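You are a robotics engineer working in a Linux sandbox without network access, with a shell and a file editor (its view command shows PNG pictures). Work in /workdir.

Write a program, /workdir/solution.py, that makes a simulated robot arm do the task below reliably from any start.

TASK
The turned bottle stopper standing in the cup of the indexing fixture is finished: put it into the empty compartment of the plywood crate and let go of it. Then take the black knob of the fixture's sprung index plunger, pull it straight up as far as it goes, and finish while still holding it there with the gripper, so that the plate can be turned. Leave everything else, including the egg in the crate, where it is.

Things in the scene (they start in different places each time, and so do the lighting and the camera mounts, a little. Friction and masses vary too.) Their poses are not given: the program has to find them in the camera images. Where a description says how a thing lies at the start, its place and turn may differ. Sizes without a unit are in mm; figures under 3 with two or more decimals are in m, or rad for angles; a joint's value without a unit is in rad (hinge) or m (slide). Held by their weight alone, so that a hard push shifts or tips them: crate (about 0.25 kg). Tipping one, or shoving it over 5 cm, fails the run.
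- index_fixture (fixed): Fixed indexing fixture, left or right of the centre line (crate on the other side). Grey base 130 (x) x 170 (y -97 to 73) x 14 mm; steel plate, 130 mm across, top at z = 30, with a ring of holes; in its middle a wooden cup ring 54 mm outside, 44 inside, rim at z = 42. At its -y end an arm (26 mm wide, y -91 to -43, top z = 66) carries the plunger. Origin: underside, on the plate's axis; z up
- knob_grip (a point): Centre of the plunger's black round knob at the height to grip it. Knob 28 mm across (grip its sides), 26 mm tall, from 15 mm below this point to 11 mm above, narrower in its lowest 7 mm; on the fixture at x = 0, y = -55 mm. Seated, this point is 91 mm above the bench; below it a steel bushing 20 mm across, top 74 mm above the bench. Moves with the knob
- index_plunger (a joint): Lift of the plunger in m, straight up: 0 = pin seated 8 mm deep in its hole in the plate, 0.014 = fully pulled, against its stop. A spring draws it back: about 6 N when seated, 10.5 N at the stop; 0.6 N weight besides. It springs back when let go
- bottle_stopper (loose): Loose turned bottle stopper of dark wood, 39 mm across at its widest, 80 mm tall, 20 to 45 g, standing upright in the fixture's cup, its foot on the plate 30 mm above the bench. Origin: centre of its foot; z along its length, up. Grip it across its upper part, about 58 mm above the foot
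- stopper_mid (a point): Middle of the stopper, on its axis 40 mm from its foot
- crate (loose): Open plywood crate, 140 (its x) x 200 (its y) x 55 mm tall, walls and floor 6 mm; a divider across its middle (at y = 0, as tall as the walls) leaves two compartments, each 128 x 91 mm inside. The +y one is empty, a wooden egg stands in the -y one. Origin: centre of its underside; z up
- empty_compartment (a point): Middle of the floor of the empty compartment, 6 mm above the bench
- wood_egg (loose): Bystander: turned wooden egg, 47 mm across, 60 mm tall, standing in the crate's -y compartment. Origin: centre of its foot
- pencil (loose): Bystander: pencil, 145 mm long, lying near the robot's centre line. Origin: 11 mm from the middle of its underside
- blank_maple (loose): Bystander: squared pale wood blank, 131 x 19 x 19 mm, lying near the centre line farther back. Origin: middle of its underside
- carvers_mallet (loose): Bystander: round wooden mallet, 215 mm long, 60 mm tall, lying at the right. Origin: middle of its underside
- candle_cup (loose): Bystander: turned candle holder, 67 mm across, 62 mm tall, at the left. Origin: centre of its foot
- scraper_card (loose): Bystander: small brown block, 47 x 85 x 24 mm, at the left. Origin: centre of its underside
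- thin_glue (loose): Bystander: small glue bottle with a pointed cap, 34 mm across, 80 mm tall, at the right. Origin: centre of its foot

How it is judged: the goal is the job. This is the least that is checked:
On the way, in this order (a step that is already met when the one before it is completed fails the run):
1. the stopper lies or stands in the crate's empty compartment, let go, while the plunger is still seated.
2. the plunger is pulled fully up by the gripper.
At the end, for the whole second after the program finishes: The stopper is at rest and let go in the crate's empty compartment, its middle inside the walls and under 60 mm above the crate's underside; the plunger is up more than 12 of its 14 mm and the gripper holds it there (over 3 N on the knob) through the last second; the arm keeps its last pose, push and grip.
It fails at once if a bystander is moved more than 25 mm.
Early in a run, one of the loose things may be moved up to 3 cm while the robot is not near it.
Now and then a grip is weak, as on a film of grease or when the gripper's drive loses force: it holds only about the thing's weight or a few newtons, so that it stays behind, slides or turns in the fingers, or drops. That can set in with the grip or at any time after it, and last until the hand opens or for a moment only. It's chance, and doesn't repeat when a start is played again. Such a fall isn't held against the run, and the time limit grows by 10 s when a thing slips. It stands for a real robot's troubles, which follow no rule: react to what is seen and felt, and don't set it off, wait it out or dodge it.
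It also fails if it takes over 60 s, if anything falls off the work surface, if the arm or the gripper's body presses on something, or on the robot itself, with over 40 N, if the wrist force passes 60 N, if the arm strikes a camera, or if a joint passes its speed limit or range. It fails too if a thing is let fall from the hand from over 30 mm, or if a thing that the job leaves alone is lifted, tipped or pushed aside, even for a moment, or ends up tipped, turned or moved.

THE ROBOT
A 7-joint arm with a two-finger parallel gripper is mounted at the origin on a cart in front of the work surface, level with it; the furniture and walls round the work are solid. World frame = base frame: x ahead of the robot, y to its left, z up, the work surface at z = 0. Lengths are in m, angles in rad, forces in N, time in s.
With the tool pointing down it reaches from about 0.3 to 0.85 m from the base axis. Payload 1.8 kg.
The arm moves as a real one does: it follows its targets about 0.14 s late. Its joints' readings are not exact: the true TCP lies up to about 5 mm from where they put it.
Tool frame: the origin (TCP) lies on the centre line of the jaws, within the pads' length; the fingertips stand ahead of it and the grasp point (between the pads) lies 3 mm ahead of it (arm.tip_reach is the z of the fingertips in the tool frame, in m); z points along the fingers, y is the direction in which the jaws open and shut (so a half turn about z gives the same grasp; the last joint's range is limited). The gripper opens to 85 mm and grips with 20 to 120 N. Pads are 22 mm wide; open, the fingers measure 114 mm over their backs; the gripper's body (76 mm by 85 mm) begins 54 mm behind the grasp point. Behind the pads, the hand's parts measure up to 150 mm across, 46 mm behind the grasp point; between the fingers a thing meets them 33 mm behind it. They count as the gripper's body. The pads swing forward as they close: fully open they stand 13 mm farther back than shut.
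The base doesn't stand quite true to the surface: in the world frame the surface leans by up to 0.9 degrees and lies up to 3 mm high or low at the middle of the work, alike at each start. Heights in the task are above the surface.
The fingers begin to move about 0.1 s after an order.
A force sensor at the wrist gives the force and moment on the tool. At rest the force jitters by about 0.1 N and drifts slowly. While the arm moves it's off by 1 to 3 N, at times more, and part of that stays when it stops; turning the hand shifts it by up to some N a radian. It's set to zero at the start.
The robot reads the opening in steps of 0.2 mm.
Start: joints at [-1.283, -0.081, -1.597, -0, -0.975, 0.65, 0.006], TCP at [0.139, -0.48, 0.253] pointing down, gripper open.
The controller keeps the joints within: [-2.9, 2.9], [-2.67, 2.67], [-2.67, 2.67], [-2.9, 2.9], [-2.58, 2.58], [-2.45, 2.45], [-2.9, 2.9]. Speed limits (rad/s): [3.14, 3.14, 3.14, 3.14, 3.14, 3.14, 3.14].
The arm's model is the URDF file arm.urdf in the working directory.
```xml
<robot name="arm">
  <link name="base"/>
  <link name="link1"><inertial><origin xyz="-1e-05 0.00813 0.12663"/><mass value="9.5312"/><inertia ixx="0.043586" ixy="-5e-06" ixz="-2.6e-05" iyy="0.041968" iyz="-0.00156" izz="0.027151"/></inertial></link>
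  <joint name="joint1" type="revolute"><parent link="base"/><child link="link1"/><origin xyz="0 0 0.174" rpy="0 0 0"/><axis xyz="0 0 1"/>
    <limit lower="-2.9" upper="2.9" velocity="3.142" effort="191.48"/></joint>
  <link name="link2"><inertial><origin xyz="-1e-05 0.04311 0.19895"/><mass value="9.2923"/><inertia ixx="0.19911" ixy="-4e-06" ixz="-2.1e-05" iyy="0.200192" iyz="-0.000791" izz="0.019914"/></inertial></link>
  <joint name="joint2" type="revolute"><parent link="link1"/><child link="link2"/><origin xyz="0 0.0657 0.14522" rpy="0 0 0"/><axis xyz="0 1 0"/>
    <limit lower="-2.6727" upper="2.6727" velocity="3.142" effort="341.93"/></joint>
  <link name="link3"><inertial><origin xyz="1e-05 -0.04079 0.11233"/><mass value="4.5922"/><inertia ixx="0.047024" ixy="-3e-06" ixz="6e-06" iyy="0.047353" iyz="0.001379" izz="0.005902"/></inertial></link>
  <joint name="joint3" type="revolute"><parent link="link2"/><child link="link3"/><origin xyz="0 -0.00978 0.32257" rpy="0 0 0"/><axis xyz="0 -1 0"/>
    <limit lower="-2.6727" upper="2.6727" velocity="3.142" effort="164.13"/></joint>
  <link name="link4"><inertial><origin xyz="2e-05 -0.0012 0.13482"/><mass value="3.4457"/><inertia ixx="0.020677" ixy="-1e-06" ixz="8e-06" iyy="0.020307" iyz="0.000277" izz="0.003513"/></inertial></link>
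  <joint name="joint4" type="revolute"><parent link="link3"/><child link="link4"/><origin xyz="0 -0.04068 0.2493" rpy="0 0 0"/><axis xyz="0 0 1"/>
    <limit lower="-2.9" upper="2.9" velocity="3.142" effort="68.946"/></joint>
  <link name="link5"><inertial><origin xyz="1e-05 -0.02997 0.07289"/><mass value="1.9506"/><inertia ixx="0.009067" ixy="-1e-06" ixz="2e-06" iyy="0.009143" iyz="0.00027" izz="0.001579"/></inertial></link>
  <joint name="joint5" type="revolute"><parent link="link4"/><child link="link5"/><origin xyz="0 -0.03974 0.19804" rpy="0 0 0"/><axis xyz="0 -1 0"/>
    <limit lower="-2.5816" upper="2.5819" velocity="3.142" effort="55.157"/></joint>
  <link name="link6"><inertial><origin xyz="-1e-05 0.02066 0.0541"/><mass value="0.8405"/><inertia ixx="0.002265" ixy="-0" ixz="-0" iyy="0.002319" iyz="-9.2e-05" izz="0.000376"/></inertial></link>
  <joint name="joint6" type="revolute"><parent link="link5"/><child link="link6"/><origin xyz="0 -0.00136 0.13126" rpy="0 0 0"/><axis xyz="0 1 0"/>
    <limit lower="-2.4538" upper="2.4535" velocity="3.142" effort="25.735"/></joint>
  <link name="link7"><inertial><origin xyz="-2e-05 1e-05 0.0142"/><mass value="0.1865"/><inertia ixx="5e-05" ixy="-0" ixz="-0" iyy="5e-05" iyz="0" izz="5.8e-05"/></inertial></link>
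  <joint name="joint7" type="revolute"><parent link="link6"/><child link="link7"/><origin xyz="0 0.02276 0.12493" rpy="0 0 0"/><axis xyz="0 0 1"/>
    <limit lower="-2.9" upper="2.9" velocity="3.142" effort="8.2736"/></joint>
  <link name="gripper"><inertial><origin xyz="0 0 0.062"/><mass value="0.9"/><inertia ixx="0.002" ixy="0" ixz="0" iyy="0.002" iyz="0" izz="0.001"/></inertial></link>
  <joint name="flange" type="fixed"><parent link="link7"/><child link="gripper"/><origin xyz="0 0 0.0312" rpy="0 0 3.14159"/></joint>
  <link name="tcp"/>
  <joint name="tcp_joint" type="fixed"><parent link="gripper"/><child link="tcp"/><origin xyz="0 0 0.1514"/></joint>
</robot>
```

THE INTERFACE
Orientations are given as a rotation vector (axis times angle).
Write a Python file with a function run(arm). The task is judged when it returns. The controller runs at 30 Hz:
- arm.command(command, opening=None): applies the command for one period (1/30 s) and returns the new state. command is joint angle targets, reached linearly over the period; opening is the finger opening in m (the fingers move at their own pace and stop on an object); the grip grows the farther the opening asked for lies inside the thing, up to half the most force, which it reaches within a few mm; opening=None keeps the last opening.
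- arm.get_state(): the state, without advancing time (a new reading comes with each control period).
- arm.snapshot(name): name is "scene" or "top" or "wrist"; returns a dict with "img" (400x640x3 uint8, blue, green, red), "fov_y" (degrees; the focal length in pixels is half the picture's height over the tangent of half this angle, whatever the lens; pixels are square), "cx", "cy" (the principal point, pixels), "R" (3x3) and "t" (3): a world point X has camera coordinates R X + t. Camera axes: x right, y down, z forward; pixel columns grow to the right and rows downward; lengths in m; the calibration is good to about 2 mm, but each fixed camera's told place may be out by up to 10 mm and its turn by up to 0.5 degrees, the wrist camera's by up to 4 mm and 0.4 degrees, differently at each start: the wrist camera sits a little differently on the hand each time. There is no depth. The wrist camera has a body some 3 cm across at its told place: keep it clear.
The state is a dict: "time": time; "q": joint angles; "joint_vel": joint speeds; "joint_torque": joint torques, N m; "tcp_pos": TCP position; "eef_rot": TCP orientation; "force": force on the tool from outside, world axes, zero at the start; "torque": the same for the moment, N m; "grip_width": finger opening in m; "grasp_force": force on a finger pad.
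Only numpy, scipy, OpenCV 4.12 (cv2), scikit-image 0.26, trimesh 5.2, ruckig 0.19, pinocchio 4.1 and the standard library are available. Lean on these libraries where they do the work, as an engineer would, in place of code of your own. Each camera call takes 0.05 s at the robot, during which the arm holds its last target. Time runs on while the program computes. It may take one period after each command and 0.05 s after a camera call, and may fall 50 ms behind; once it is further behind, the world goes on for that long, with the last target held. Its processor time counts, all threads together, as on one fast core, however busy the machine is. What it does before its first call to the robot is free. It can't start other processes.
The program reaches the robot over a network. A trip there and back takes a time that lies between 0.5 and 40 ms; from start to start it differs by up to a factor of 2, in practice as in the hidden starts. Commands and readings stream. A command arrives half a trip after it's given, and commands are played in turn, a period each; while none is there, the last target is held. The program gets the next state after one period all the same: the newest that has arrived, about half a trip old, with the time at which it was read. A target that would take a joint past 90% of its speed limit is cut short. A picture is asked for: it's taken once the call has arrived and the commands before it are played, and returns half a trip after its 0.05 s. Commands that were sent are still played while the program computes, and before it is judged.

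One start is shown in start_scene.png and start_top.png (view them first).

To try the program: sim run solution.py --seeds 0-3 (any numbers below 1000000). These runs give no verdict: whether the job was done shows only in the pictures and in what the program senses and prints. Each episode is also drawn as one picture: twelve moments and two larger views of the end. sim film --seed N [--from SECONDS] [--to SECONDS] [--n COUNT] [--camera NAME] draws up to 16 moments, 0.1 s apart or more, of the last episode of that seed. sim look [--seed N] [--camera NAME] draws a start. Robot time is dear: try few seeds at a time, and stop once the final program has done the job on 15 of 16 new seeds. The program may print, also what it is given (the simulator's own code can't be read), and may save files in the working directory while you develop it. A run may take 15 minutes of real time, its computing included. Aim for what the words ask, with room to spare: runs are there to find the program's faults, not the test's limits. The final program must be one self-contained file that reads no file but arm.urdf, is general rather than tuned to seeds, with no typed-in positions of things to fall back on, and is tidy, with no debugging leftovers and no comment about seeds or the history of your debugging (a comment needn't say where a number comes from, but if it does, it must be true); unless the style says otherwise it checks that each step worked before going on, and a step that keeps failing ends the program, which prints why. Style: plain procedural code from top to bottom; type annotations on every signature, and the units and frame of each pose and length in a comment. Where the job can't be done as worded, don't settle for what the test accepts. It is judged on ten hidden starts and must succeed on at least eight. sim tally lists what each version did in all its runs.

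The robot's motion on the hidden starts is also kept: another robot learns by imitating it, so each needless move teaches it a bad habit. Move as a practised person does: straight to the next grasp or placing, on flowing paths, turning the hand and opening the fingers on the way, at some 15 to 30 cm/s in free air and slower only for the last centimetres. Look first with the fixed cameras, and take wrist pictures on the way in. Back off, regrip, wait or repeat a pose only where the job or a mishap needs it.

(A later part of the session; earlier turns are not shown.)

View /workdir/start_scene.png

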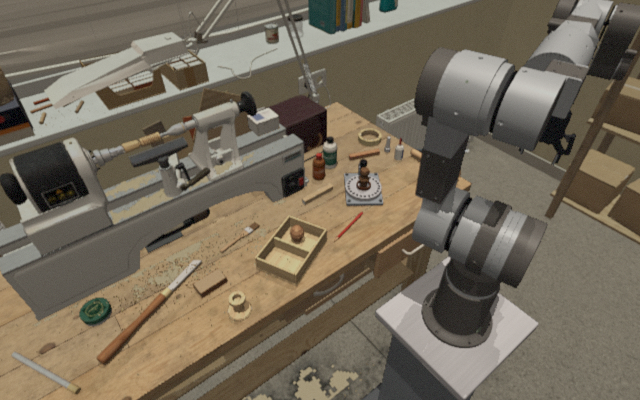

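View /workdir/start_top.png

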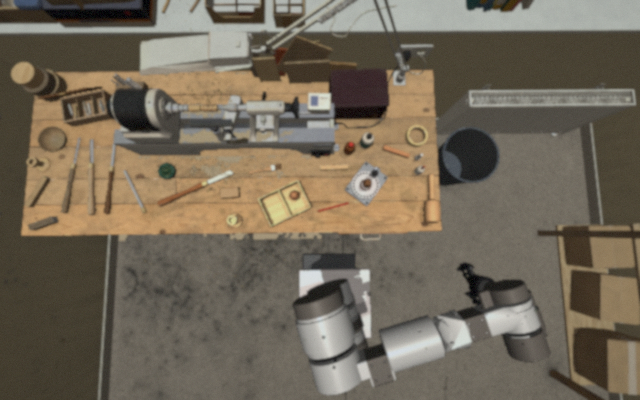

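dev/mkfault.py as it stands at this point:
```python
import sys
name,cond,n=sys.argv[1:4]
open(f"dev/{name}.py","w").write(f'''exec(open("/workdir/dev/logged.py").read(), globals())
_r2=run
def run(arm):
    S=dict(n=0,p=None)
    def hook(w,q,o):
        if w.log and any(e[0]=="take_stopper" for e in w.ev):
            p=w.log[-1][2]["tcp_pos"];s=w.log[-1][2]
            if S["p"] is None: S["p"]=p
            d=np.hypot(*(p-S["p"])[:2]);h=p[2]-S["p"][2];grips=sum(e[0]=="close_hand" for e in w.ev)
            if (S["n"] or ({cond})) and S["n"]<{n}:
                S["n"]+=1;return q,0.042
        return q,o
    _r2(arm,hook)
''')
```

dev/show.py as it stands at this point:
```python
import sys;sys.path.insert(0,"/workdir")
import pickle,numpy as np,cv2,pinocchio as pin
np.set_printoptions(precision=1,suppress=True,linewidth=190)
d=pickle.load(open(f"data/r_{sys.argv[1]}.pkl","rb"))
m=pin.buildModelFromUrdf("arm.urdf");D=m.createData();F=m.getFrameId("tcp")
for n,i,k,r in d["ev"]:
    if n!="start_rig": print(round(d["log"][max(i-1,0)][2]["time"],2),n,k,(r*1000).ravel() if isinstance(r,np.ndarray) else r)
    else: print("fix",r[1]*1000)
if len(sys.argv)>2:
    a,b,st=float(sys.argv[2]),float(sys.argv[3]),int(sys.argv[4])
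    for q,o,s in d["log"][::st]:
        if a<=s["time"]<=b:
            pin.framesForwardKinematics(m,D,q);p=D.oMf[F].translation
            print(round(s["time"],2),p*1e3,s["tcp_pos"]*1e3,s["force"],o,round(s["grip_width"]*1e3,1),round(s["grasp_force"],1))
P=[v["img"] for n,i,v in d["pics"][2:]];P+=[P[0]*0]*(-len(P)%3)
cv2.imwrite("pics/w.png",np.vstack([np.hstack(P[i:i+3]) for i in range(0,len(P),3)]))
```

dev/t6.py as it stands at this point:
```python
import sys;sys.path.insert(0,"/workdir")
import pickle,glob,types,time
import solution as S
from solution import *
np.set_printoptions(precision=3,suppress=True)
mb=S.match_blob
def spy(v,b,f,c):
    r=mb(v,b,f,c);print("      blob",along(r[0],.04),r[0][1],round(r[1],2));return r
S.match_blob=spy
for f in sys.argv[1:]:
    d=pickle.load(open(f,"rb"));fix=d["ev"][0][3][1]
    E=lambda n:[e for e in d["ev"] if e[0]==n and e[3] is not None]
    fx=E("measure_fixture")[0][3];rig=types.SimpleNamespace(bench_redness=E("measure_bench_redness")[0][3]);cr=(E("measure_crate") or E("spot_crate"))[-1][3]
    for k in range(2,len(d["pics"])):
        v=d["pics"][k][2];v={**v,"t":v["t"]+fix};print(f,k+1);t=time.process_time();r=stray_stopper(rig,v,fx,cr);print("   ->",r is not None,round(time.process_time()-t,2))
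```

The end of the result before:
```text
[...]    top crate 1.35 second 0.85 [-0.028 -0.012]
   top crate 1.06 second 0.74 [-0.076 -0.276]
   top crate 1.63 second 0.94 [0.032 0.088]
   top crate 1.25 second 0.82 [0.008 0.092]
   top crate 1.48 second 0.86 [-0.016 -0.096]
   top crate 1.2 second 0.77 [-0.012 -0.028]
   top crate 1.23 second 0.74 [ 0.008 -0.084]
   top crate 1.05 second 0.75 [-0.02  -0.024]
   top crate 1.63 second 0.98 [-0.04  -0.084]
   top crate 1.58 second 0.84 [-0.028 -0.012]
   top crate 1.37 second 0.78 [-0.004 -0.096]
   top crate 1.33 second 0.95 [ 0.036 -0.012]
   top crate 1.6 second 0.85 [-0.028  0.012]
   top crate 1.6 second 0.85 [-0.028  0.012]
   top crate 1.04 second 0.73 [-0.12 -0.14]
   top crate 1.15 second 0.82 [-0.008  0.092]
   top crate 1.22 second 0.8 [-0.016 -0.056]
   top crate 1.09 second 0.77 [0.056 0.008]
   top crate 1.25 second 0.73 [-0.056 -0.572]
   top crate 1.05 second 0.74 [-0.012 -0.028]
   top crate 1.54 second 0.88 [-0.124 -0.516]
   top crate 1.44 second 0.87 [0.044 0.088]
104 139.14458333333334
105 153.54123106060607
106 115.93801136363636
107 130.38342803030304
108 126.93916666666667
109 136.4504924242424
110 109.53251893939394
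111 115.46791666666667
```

```bash
cd /workdir; python3 dev/mkfault.py fault_stay "d<0.01 and s['grasp_force']>20 and h>0.0008" 14; python3 dev/mkfault.py fault_knob "grips>=2 and s['force'][2]<-8" 4; python3 dev/mkfault.py fault_lift "h>0.05" 5
sim run dev/fault_stay.py --seeds 106; sim run dev/fault_knob.py --seeds 110; sim run dev/fault_lift.py --seeds 111,103
```

```text
seed 106: ran (23.62 s, 1.84 s of it while the program computed)
  peaks (forces smoothed over 0.04 s; joint_speed as a share of its limit): {'wrist_N': 66.16, 'joint_speed': 0.44}
  printed:
    the stopper slipped from the fingers; looking for it
    stopped: the hand ran into something
    r_21580737.pkl pics 11 end F [-9.6 -4.6 95.6] 0.05
seed 106 drawn, picture: /workdir/pics/film_40_106.png
1 run
seed 110: ran (16.68 s, 0.19 s of it while the program computed)
  peaks (forces smoothed over 0.04 s; joint_speed as a share of its limit): {'wrist_N': 19.26, 'joint_speed': 0.2}
  printed:
    the grip on the knob didn't hold; taking it again
    done: the stopper is in the crate and the plunger is held against its stop
    r_21584835.pkl pics 6 end F [  2.8  -5.1 -18.2] 0.0261
seed 110 drawn, picture: /workdir/pics/film_41_110.png
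1 run
seed 111: ran (22.65 s, 0.37 s of it while the program computed)
  peaks (forces smoothed over 0.04 s; joint_speed as a share of its limit): {'wrist_N': 22.96, 'joint_speed': 0.28}
  printed:
    the stopper slipped from the fingers; looking for it
    done: the stopper is in the crate and the plunger is held against its stop
    r_21590451.pkl pics 10 end F [  5.5   0.9 -22. ] 0.0261
seed 103: ran (9.07 s, 0.67 s of it while the program computed)
  peaks (forces smoothed over 0.04 s; joint_speed as a share of its limit): {'wrist_N': 62.02, 'joint_speed': 0.39}
  printed:
    the stopper slipped from the fingers; looking for it
    stopped: the hand ran into something
    r_21588003.pkl pics 6 end F [-0.1  4.6 52.3] 0.05
seed 103 drawn, picture: /workdir/pics/film_43_103.png
seed 111 drawn, picture: /workdir/pics/film_43_111.png
2 run
```

```bash
cd /workdir; python3 dev/show.py 21588003 7.0 9 1; cp pics/w.png pics/w2.png; python3 dev/show.py 21590451 | grep -v crate;  cp pics/w.png pics/w3.png; python3 dev/show.py 21580737 21.6 23 1; python3 -c "
import cv2,numpy as np
cv2.imwrite('pics/w.png',np.vstack([cv2.imread('pics/w.png'),cv2.imread('pics/w2.png')]))"; python3 dev/t6.py data/r_21580737.pkl data/r_21588003.pkl
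```

View /workdir/pics/w.png

View /workdir/pics/w3.png

```text
fix [ 2.   0.1 -1.3]
0.37 spot_fixture 2 [ 474.9   93.8    0.  -610.9]
0.37 spot_crate 2 [ 544.1 -228.4    1.5 -349.1]
2.87 measure_fixture 3 [ 475.    81.5    1.5 -651.8]
2.87 measure_bench_redness 3 0.2433590441942215
2.87 stopper_in_cup 3 [ 475.1   83.3   31.5    0.     0.  1000. ]
3.82 lower 3 None
4.22 close_hand 3 True
4.22 take_stopper 3 [    0.    -0.    61.     0.     0. -1000.]
4.22 set_down_pose 3 [  560.7  -182.8    68.5 -1875.2]
5.82 stopper_in_cup 4 None
5.82 measure_crate 4 [ 546.5 -233.5    1.5 -314.2]
5.82 stray_stopper 4 [ 627.5  -80.9   20.  -658.6  752.5    0. ]
7.1 stopper_in_cup 5 None
7.1 measure_crate 5 None
7.1 stray_stopper 5 [ 580.7 -128.4   20.  -620.2  784.5    0. ]
7.87 stopper_in_cup 6 None
7.87 measure_crate 6 None
7.87 stray_stopper 6 [ 583.7 -125.3   20.  -631.3  775.5    0. ]
7.0 [596.6 -59.1 161.5] [583.3 -65.2 159.8] [ 0.5  0.  -0.2] 0.06 60.0 0.0
7.03 [599.  -58.1 161.5] [586.1 -64.2 159.8] [ 0.2  0.2 -0.1] 0.06 60.0 0.0
7.07 [601.1 -57.  161.5] [588.9 -63.2 159.8] [0.1 1.1 0. ] 0.06 60.0 0.0
7.1 [602.8 -56.  161.5] [591.6 -62.2 159.8] [ 0.   1.1 -0. ] 0.06 60.0 0.0
7.4 [603.8 -55.2 161.5] [602.3 -56.8 160.1] [ 0.3  1.  -0.2] 0.06 60.0 0.0
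7.43 [603.9 -54.7 161.5] [602.6 -56.7 160.4] [0.1 1.1 0.3] 0.06 60.0 0.0
7.47 [603.  -54.9 161.5] [602.8 -56.6 160.6] [ 0.3  0.9 -0.1] 0.06 60.0 0.0
7.5 [601.1 -55.9 161.5] [602.8 -56.5 160.7] [-0.1  0.7 -0. ] 0.06 60.0 0.0
7.53 [598.3 -58.  161.5] [603.1 -56.2 161. ] [ 0.1  0.6 -0. ] 0.06 60.0 0.0
7.57 [594.9 -61.  161.5] [603.4 -55.8 161.3] [0.4 0.7 0.2] 0.06 60.0 0.0
7.6 [591.  -64.8 161.5] [603.4 -55.7 161.4] [0.1 1.1 0.1] 0.06 60.0 0.0
7.63 [587.  -69.2 161.5] [603.3 -55.9 161.4] [ 1.7  0.6 -0.2] 0.06 60.0 0.0
7.67 [582.9 -74.  161.5] [601.5 -56.3 161.3] [1.8 1.  0.3] 0.06 60.0 0.0
7.7 [578.8 -78.9 161.5] [598.2 -57.2 161.4] [ 0.   1.4 -0.2] 0.06 60.0 0.0
7.73 [574.8 -83.8 161.5] [594.8 -59.6 161.5] [0.4 2.4 0.2] 0.06 60.0 0.0
7.77 [570.8 -88.4 161.5] [590.6 -63.3 161.6] [1.5 1.3 0.4] 0.06 60.0 0.0
7.8 [567.1 -92.5 161.5] [585.8 -67.8 161.8] [0.1 0.9 1. ] 0.06 60.0 0.0
7.83 [564.  -95.8 161.5] [581.6 -72.5 162. ] [-0.7  0.5  0.9] 0.06 60.0 0.0
7.87 [561.6 -98.3 161.5] [577.5 -77.  162.2] [0.5 0.6 1. ] 0.06 60.0 0.0
8.21 [560.2 -99.7 161.5] [561.6 -97.5 161.7] [-0.1  0.5 -0. ] 0.05 60.0 0.0
8.24 [ 559.6 -100.3  161.2] [561.5 -97.5 161.5] [ 0.1  0.7 -0. ] 0.05 60.0 0.0
8.28 [ 559.6 -100.3  160.5] [561.5 -97.6 161.3] [ 0.2  1.2 -0.1] 0.05 60.0 0.0
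8.31 [560.  -99.8 159.1] [561.3 -97.9 161.2] [ 0.6  0.9 -0.1] 0.05 60.0 0.0
8.34 [560.6 -99.2 156.9] [560.8 -98.5 161.1] [-0.2  1.  -0.2] 0.05 56.5 0.0
8.38 [561.1 -98.6 153.6] [560.3 -99.2 161. ] [-0.5  0.1  0.2] 0.05 51.7 0.0
8.41 [561.5 -98.2 149.4] [560.2 -99.7 160.8] [-0.5  0.6  0.6] 0.05 50.2 0.0
8.44 [561.6 -98.2 144.1] [560.6 -99.7 160.1] [-0.   0.3  0.6] 0.05 50.0 0.0
8.47 [561.6 -98.2 138.1] [561.2 -99.5 159.1] [0.3 0.8 0.5] 0.05 50.0 0.0
8.51 [561.6 -98.2 131.3] [561.8 -99.5 157.9] [-0.7  1.4  0.8] 0.05 50.0 0.0
8.54 [561.6 -98.2 124.2] [563.  -99.8 155.9] [-0.2  1.8  1.5] 0.05 50.0 0.0
8.57 [561.6 -98.2 116.9] [ 564.2 -100.3  152.4] [0.1 0.2 1.9] 0.05 50.0 0.0
8.61 [561.6 -98.2 109.6] [ 564.6 -100.3  147.2] [0.5 0.5 2. ] 0.05 50.0 0.0
8.64 [561.6 -98.2 102.2] [ 564.1 -100.   140.5] [0.8 0.4 0.1] 0.05 50.0 0.0
8.68 [561.6 -98.2  94.9] [563.1 -99.8 132.9] [ 0.4  1.1 -0.3] 0.05 50.0 0.0
8.71 [561.6 -98.2  87.6] [562.1 -99.7 124.9] [ 0.2  0.7 -0.1] 0.05 50.0 0.0
8.74 [561.6 -98.2  80.2] [561.3 -99.7 116.8] [-0.3  0.7 -0.2] 0.05 50.0 0.0
8.78 [561.6 -98.2  73.1] [560.8 -99.6 108.9] [ 0.   0.8 -0.1] 0.05 50.0 0.0
8.81 [561.6 -98.2  66.4] [560.6 -99.4 101.3] [-0.1  1.2 -1. ] 0.05 50.0 0.0
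8.84 [561.6 -98.2  60.2] [560.7 -99.2  93.8] [-0.3  0.9 -0.3] 0.05 50.0 0.0
8.88 [561.6 -98.2  54.9] [560.8 -99.2  86.6] [-0.2  0.9 -0.2] 0.05 50.0 0.0
8.91 [561.6 -98.2  50.6] [560.9 -99.3  79.4] [-0.1  1.4 -0.1] 0.05 50.0 0.0
8.94 [561.6 -98.2  47.3] [560.8 -99.3  72.5] [-0.4  0.8 -0.2] 0.05 50.0 0.0
8.97 [561.6 -98.2  45. ] [560.5 -99.3  66.7] [-0.1  4.6 52.3] 0.05 50.0 30.3
fix [ 1.3  0.2 -2.3]
0.36 spot_fixture 2 [433.9 231.8   0.  174.5]
3.26 measure_fixture 3 [429.8 246.4   0.6 218.3]
3.26 measure_bench_redness 3 0.3459935486316681
3.26 stopper_in_cup 3 [ 428.6  246.2   30.6    0.     0.  1000. ]
4.3 lower 3 None
4.67 close_hand 3 True
4.67 take_stopper 3 [    0.    -0.    61.     0.     0. -1000.]
4.67 set_down_pose 3 [  487.6  -243.4    67.6 -1253. ]
6.03 stopper_in_cup 4 None
6.03 stray_stopper 4 None
6.88 stopper_in_cup 5 None
6.88 stray_stopper 5 None
7.89 stopper_in_cup 6 None
7.89 stray_stopper 6 [ 377.6  331.1   19.1 -278.3  960.5    0. ]
9.01 stopper_in_cup 7 None
9.01 stray_stopper 7 [ 378.1  330.9   19.1 -280.1  960.     0. ]
10.89 lower 7 None
11.19 close_hand 7 True
11.19 take_stopper 7 [   35.      0.     10.5 -1000.     -0.     -0. ]
11.19 set_down_pose 7 [  486.5  -248.3    35.6 -1803. ]
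14.39 stopper_in_hand 8 [   35.      0.     10.5 -1000.     -0.     -0. ]
14.39 set_down_pose 8 [  495.3  -252.4    35.6 -1832.4]
16.0 lower 8 None
16.87 compartment_filled 9 True
18.74 measure_fixture 10 [430.3 245.8   0.7 219.2]
19.56 lower 10 None
19.93 close_hand 10 True
21.32 pull_knob 10 True
fix [ 0.8 -1.4 -3.3]
0.34 spot_fixture 2 [ 520.9 -208.4    0.   261.8]
0.34 spot_crate 2 [ 522.   172.2    2.1 -349.1]
2.14 measure_fixture 3 [ 526.9 -200.2    2.1  245.2]
2.14 measure_bench_redness 3 0.27992916107177734
2.14 stopper_in_cup 3 None
2.51 stopper_in_cup 4 None
2.51 measure_crate 4 None
2.51 stray_stopper 4 None
3.34 stopper_in_cup 5 [ 523.9 -199.4   32.1    0.     0.  1000. ]
4.78 lower 5 None
5.14 close_hand 5 True
5.14 take_stopper 5 [    0.    -0.    61.     0.     0. -1000.]
5.14 set_down_pose 5 [  538.6   217.8    69.1 -1715.8]
6.54 stopper_in_cup 6 None
6.54 measure_crate 6 None
6.54 stray_stopper 6 [ 559.2 -216.3   20.6  848.8  528.7    0. ]
7.92 stopper_in_cup 7 None
7.92 measure_crate 7 None
7.92 stray_stopper 7 [ 714.1 -171.5   11.1 -822.5   67.8  564.6]
10.59 stopper_in_cup 8 None
10.59 measure_crate 8 None
10.59 stray_stopper 8 [ 726.4 -197.2   20.6 -804.6  593.8    0. ]
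13.22 stopper_in_cup 9 None
13.22 measure_crate 9 None
13.22 stray_stopper 9 None
17.07 stopper_in_cup 10 None
17.07 measure_crate 10 [ 546.6  169.6    2.1 -279.3]
17.07 stray_stopper 10 None
18.71 stopper_in_cup 11 None
18.71 measure_crate 11 None
18.71 stray_stopper 11 [ 730.9 -196.    20.6 -822.9  568.2    0. ]
21.61 [ 661.6 -194.   302.1] [ 653.1 -200.6  300.1] [-0.5 -5.2  0. ] 0.05 50.0 0.0
21.64 [ 663.4 -193.3  302.1] [ 654.8 -199.9  300.1] [-0.2 -5.   0.5] 0.05 50.0 0.0
21.68 [ 665.1 -192.6  302.1] [ 656.5 -199.1  300.1] [-0.4 -6.   0.4] 0.05 50.0 0.0
21.71 [ 666.8 -191.8  302.1] [ 658.3 -198.4  300. ] [ 0.  -5.3  0. ] 0.05 50.0 0.0
21.74 [ 668.5 -191.1  302.1] [ 660.  -197.7  300. ] [ 0.2 -5.2  0.2] 0.05 50.0 0.0
21.77 [ 670.2 -190.4  302.1] [ 661.7 -197.   300. ] [-0.  -5.4  0.2] 0.05 50.0 0.0
21.81 [ 672.  -189.6  302.1] [ 663.4 -196.2  299.9] [ 0.  -5.7  0. ] 0.05 50.0 0.0
21.84 [ 673.7 -188.9  302.1] [ 665.1 -195.5  299.9] [-0.1 -5.5 -0.7] 0.05 50.0 0.0
21.88 [ 675.4 -188.2  302.1] [ 666.9 -194.8  299.9] [ 0.6 -5.7  0.7] 0.05 50.0 0.0
21.91 [ 677.1 -187.4  302.1] [ 668.6 -194.1  299.9] [ 1.1 -5.   0.7] 0.05 50.0 0.0
21.94 [ 678.8 -186.7  302.1] [ 670.3 -193.3  299.8] [ 1.2 -5.6 -0.2] 0.05 50.0 0.0
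21.98 [ 680.5 -186.   302.1] [ 672.  -192.6  299.8] [ 0.4 -5.5 -0.2] 0.05 50.0 0.0
22.01 [ 682.3 -185.2  302.1] [ 673.8 -191.9  299.7] [ 0.9 -5.5  0.4] 0.05 50.0 0.0
22.04 [ 684.  -184.5  302.1] [ 675.5 -191.2  299.7] [ 0.2 -6.1 -0.1] 0.05 50.0 0.0
22.07 [ 685.7 -183.8  302.1] [ 677.2 -190.4  299.7] [ 0.8 -5.6 -0.1] 0.05 50.0 0.0
22.11 [ 687.4 -183.   302.1] [ 678.9 -189.7  299.6] [ 0.7 -5.9 -0.7] 0.05 50.0 0.0
22.14 [ 689.1 -182.3  302.1] [ 680.6 -189.   299.6] [ 0.5 -5.1 -0.4] 0.05 50.0 0.0
22.18 [ 690.9 -181.6  302.1] [ 682.4 -188.3  299.6] [ 0.6 -5.3  0.3] 0.05 50.0 0.0
22.21 [ 692.6 -180.8  302.1] [ 684.1 -187.5  299.6] [ 0.9 -5.3  0.4] 0.05 50.0 0.0
22.24 [ 694.3 -180.1  302.1] [ 685.8 -186.8  299.5] [ 1.3 -5.8  0.2] 0.05 50.0 0.0
22.27 [ 696.  -179.4  302.1] [ 687.5 -186.1  299.5] [ 1.2 -5.7 -0.2] 0.05 50.0 0.0
22.31 [ 697.7 -178.6  302.1] [ 689.2 -185.4  299.5] [ 1.3 -4.8 -0.7] 0.05 50.0 0.0
22.34 [ 699.4 -177.9  302.1] [ 691.  -184.6  299.4] [ 2.2 -5.4  0. ] 0.05 50.0 0.0
22.38 [ 700.8 -177.2  302.1] [ 692.7 -183.9  299.4] [ 2.4 -5.2  0.2] 0.05 50.0 0.0
22.41 [ 701.7 -176.5  302. ] [ 694.4 -183.2  299.4] [ 2.4 -5.2  0.6] 0.05 50.0 0.0
22.44 [ 702.  -176.2  301.8] [ 696.1 -182.5  299.3] [ 2.1 -5.5  0.3] 0.05 50.0 0.0
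22.48 [ 702.1 -176.1  301.1] [ 697.7 -181.7  299.1] [ 2.  -4.9  0. ] 0.05 50.0 0.0
22.51 [ 702.1 -176.1  299.7] [ 699.1 -181.   298.9] [ 2.4 -4.7  0.5] 0.05 50.0 0.0
22.54 [ 702.1 -176.1  297.4] [ 700.1 -180.4  298.5] [ 2.3 -5.  -0. ] 0.05 50.0 0.0
22.57 [ 702.1 -176.1  294.2] [ 700.7 -179.7  298.1] [ 2.2 -5.  -0.2] 0.05 50.0 0.0
22.61 [ 702.1 -176.1  289.9] [ 700.9 -179.   297.7] [ 2.5 -5.  -0.2] 0.05 50.0 0.0
22.64 [ 702.1 -176.1  284.7] [ 700.6 -178.4  297.6] [ 1.6 -4.6  0.3] 0.05 50.0 0.0
22.68 [ 702.1 -176.1  278.6] [ 700.7 -178.   297.1] [ 2.1 -4.9  1.6] 0.05 50.0 0.0
22.71 [ 702.1 -176.1  271.9] [ 700.9 -177.8  295.2] [ 1.2 -5.2  2. ] 0.05 50.0 0.0
22.74 [ 702.1 -176.1  264.8] [ 701.6 -177.6  291.5] [ 2.5 -5.6  2.1] 0.05 50.0 0.0
22.77 [ 702.1 -176.1  257.5] [ 701.9 -177.4  286.1] [ 2.4 -5.4  1.1] 0.05 50.0 0.0
22.81 [ 702.1 -176.1  250.1] [ 701.6 -177.1  279.8] [ 1.7 -5.6  0.4] 0.05 50.0 0.0
22.84 [ 702.1 -176.1  242.8] [ 701.2 -177.   273.1] [ 1.6 -4.8  0.4] 0.05 50.0 0.0
22.88 [ 702.1 -176.1  235.5] [ 701.  -176.9  266.2] [ 1.4 -4.9  0.5] 0.05 50.0 0.0
22.91 [ 702.1 -176.1  228.1] [ 700.9 -176.9  259.3] [ 1.  -5.5  0.3] 0.05 50.0 0.0
22.94 [ 702.1 -176.1  220.8] [ 700.8 -176.8  252.1] [ 1.4 -4.8  0.3] 0.05 50.0 0.0
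22.98 [ 702.1 -176.1  213.5] [ 700.8 -176.8  245. ] [ 2.1 -5.7 -0.1] 0.05 50.0 0.0
data/r_21580737.pkl 3
      blob [ 0.529 -0.185  0.073] [-0.159 -0.425  0.891] 0.49
      blob [ 0.354 -0.442  0.021] [-0.357 -0.934  0.   ] 0.73
      blob [ 0.528 -0.187  0.073] [-0.152 -0.427  0.891] 0.59
   -> False 0.31
data/r_21580737.pkl 4
   -> False 0.03
data/r_21580737.pkl 5
      blob [ 0.525 -0.199  0.072] [0. 0. 1.] 0.65
      blob [ 0.703 -0.078  0.042] [0. 0. 1.] 0.66
      blob [ 0.371 -0.426  0.043] [ 0.278 -0.359  0.891] 0.69
      blob [ 0.524 -0.199  0.072] [-0.  0.  1.] 0.86
      blob [ 0.719 -0.065  0.021] [-0.852 -0.523  0.   ] 0.66
      blob [ 0.719 -0.063  0.021] [-0.865 -0.503  0.   ] 0.66
   -> True 0.48
data/r_21580737.pkl 6
      blob [ 0.593 -0.195  0.021] [0.849 0.529 0.   ] 0.87
      blob [0.575 0.061 0.04 ] [-0.246 -0.788  0.565] 0.47
   -> True 0.21
data/r_21580737.pkl 7
      blob [ 0.682 -0.169  0.034] [-0.823  0.059  0.565] 0.77
      blob [0.494 0.137 0.04 ] [-0.193 -0.803  0.565] 0.88
      blob [ 0.388 -0.037  0.021] [0.021 1.    0.   ] 0.66
      blob [ 0.681 -0.169  0.034] [-0.823  0.068  0.565] 0.79
      blob [0.493 0.137 0.04 ] [-0.235 -0.791  0.565] 0.88
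      blob [ 0.682 -0.169  0.034] [-0.823  0.06   0.565] 0.75
      blob [0.493 0.137 0.04 ] [-0.204 -0.8    0.565] 0.88
   -> True 0.7
data/r_21580737.pkl 8
      blob [ 0.694 -0.173  0.021] [-0.805  0.594  0.   ] 0.9
      blob [ 0.703 -0.071  0.043] [ 0.436 -0.124  0.891] 0.63
      blob [ 0.407 -0.441  0.021] [-0.996  0.091  0.   ] 0.49
   -> True 0.31
data/r_21580737.pkl 9
      blob [ 0.712 -0.074  0.043] [-0.366  0.268  0.891] 0.51
      blob [ 0.686 -0.163  0.043] [-0.337  0.303  0.891] 0.67
      blob [ 0.712 -0.074  0.043] [-0.35   0.289  0.891] 0.51
      blob [ 0.695 -0.175  0.021] [-0.799  0.601  0.   ] 0.73
      blob [ 0.712 -0.074  0.043] [-0.366  0.268  0.891] 0.5
      blob [ 0.684 -0.163  0.043] [-0.29   0.348  0.891] 0.7
   -> False 0.69
data/r_21580737.pkl 10
      blob [ 0.691 -0.181  0.021] [-0.534  0.845  0.   ] 0.7
      blob [0.487 0.136 0.04 ] [ 0.253 -0.785  0.565] 0.81
      blob [ 0.688 -0.182  0.021] [-0.389  0.921  0.   ] 0.73
      blob [ 0.381 -0.017  0.021] [0.17  0.985 0.   ] 0.67
      blob [0.49  0.123 0.048] [-0.  0.  1.] 0.79
      blob [ 0.692 -0.182  0.021] [-0.523  0.853  0.   ] 0.68
      blob [0.49  0.126 0.049] [-0.126 -0.436  0.891] 0.84
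   -> False 0.6
data/r_21580737.pkl 11
      blob [ 0.699 -0.172  0.021] [-0.752  0.659  0.   ] 0.66
      blob [ 0.385 -0.434  0.021] [-1.     0.002  0.   ] 0.68
      blob [ 0.698 -0.173  0.021] [-0.823  0.568  0.   ] 0.83
   -> True 0.31
data/r_21588003.pkl 3
      blob [0.483 0.092 0.072] [-0.259 -0.373  0.891] 0.62
      blob [0.482 0.094 0.072] [-0.254 -0.376  0.891] 0.77
      blob [0.483 0.092 0.072] [-0.263 -0.37   0.891] 0.54
   -> False 0.43
data/r_21588003.pkl 4
      blob [ 0.601 -0.051  0.02 ] [-0.659  0.752  0.   ] 0.91
   -> True 0.16
data/r_21588003.pkl 5
      blob [ 0.532 -0.282  0.039] [0.551 0.614 0.565] 0.93
      blob [ 0.711 -0.075  0.033] [-0.808 -0.169  0.565] 0.65
      blob [ 0.556 -0.097  0.02 ] [-0.62   0.784  0.   ] 0.93
   -> True 0.43
data/r_21588003.pkl 6
      blob [ 0.531 -0.286  0.039] [0.477 0.674 0.565] 0.91
      blob [ 0.71  -0.074  0.033] [-0.8   -0.201  0.565] 0.62
      blob [ 0.558 -0.094  0.02 ] [-0.631  0.776  0.   ] 0.9
   -> True 0.41
```

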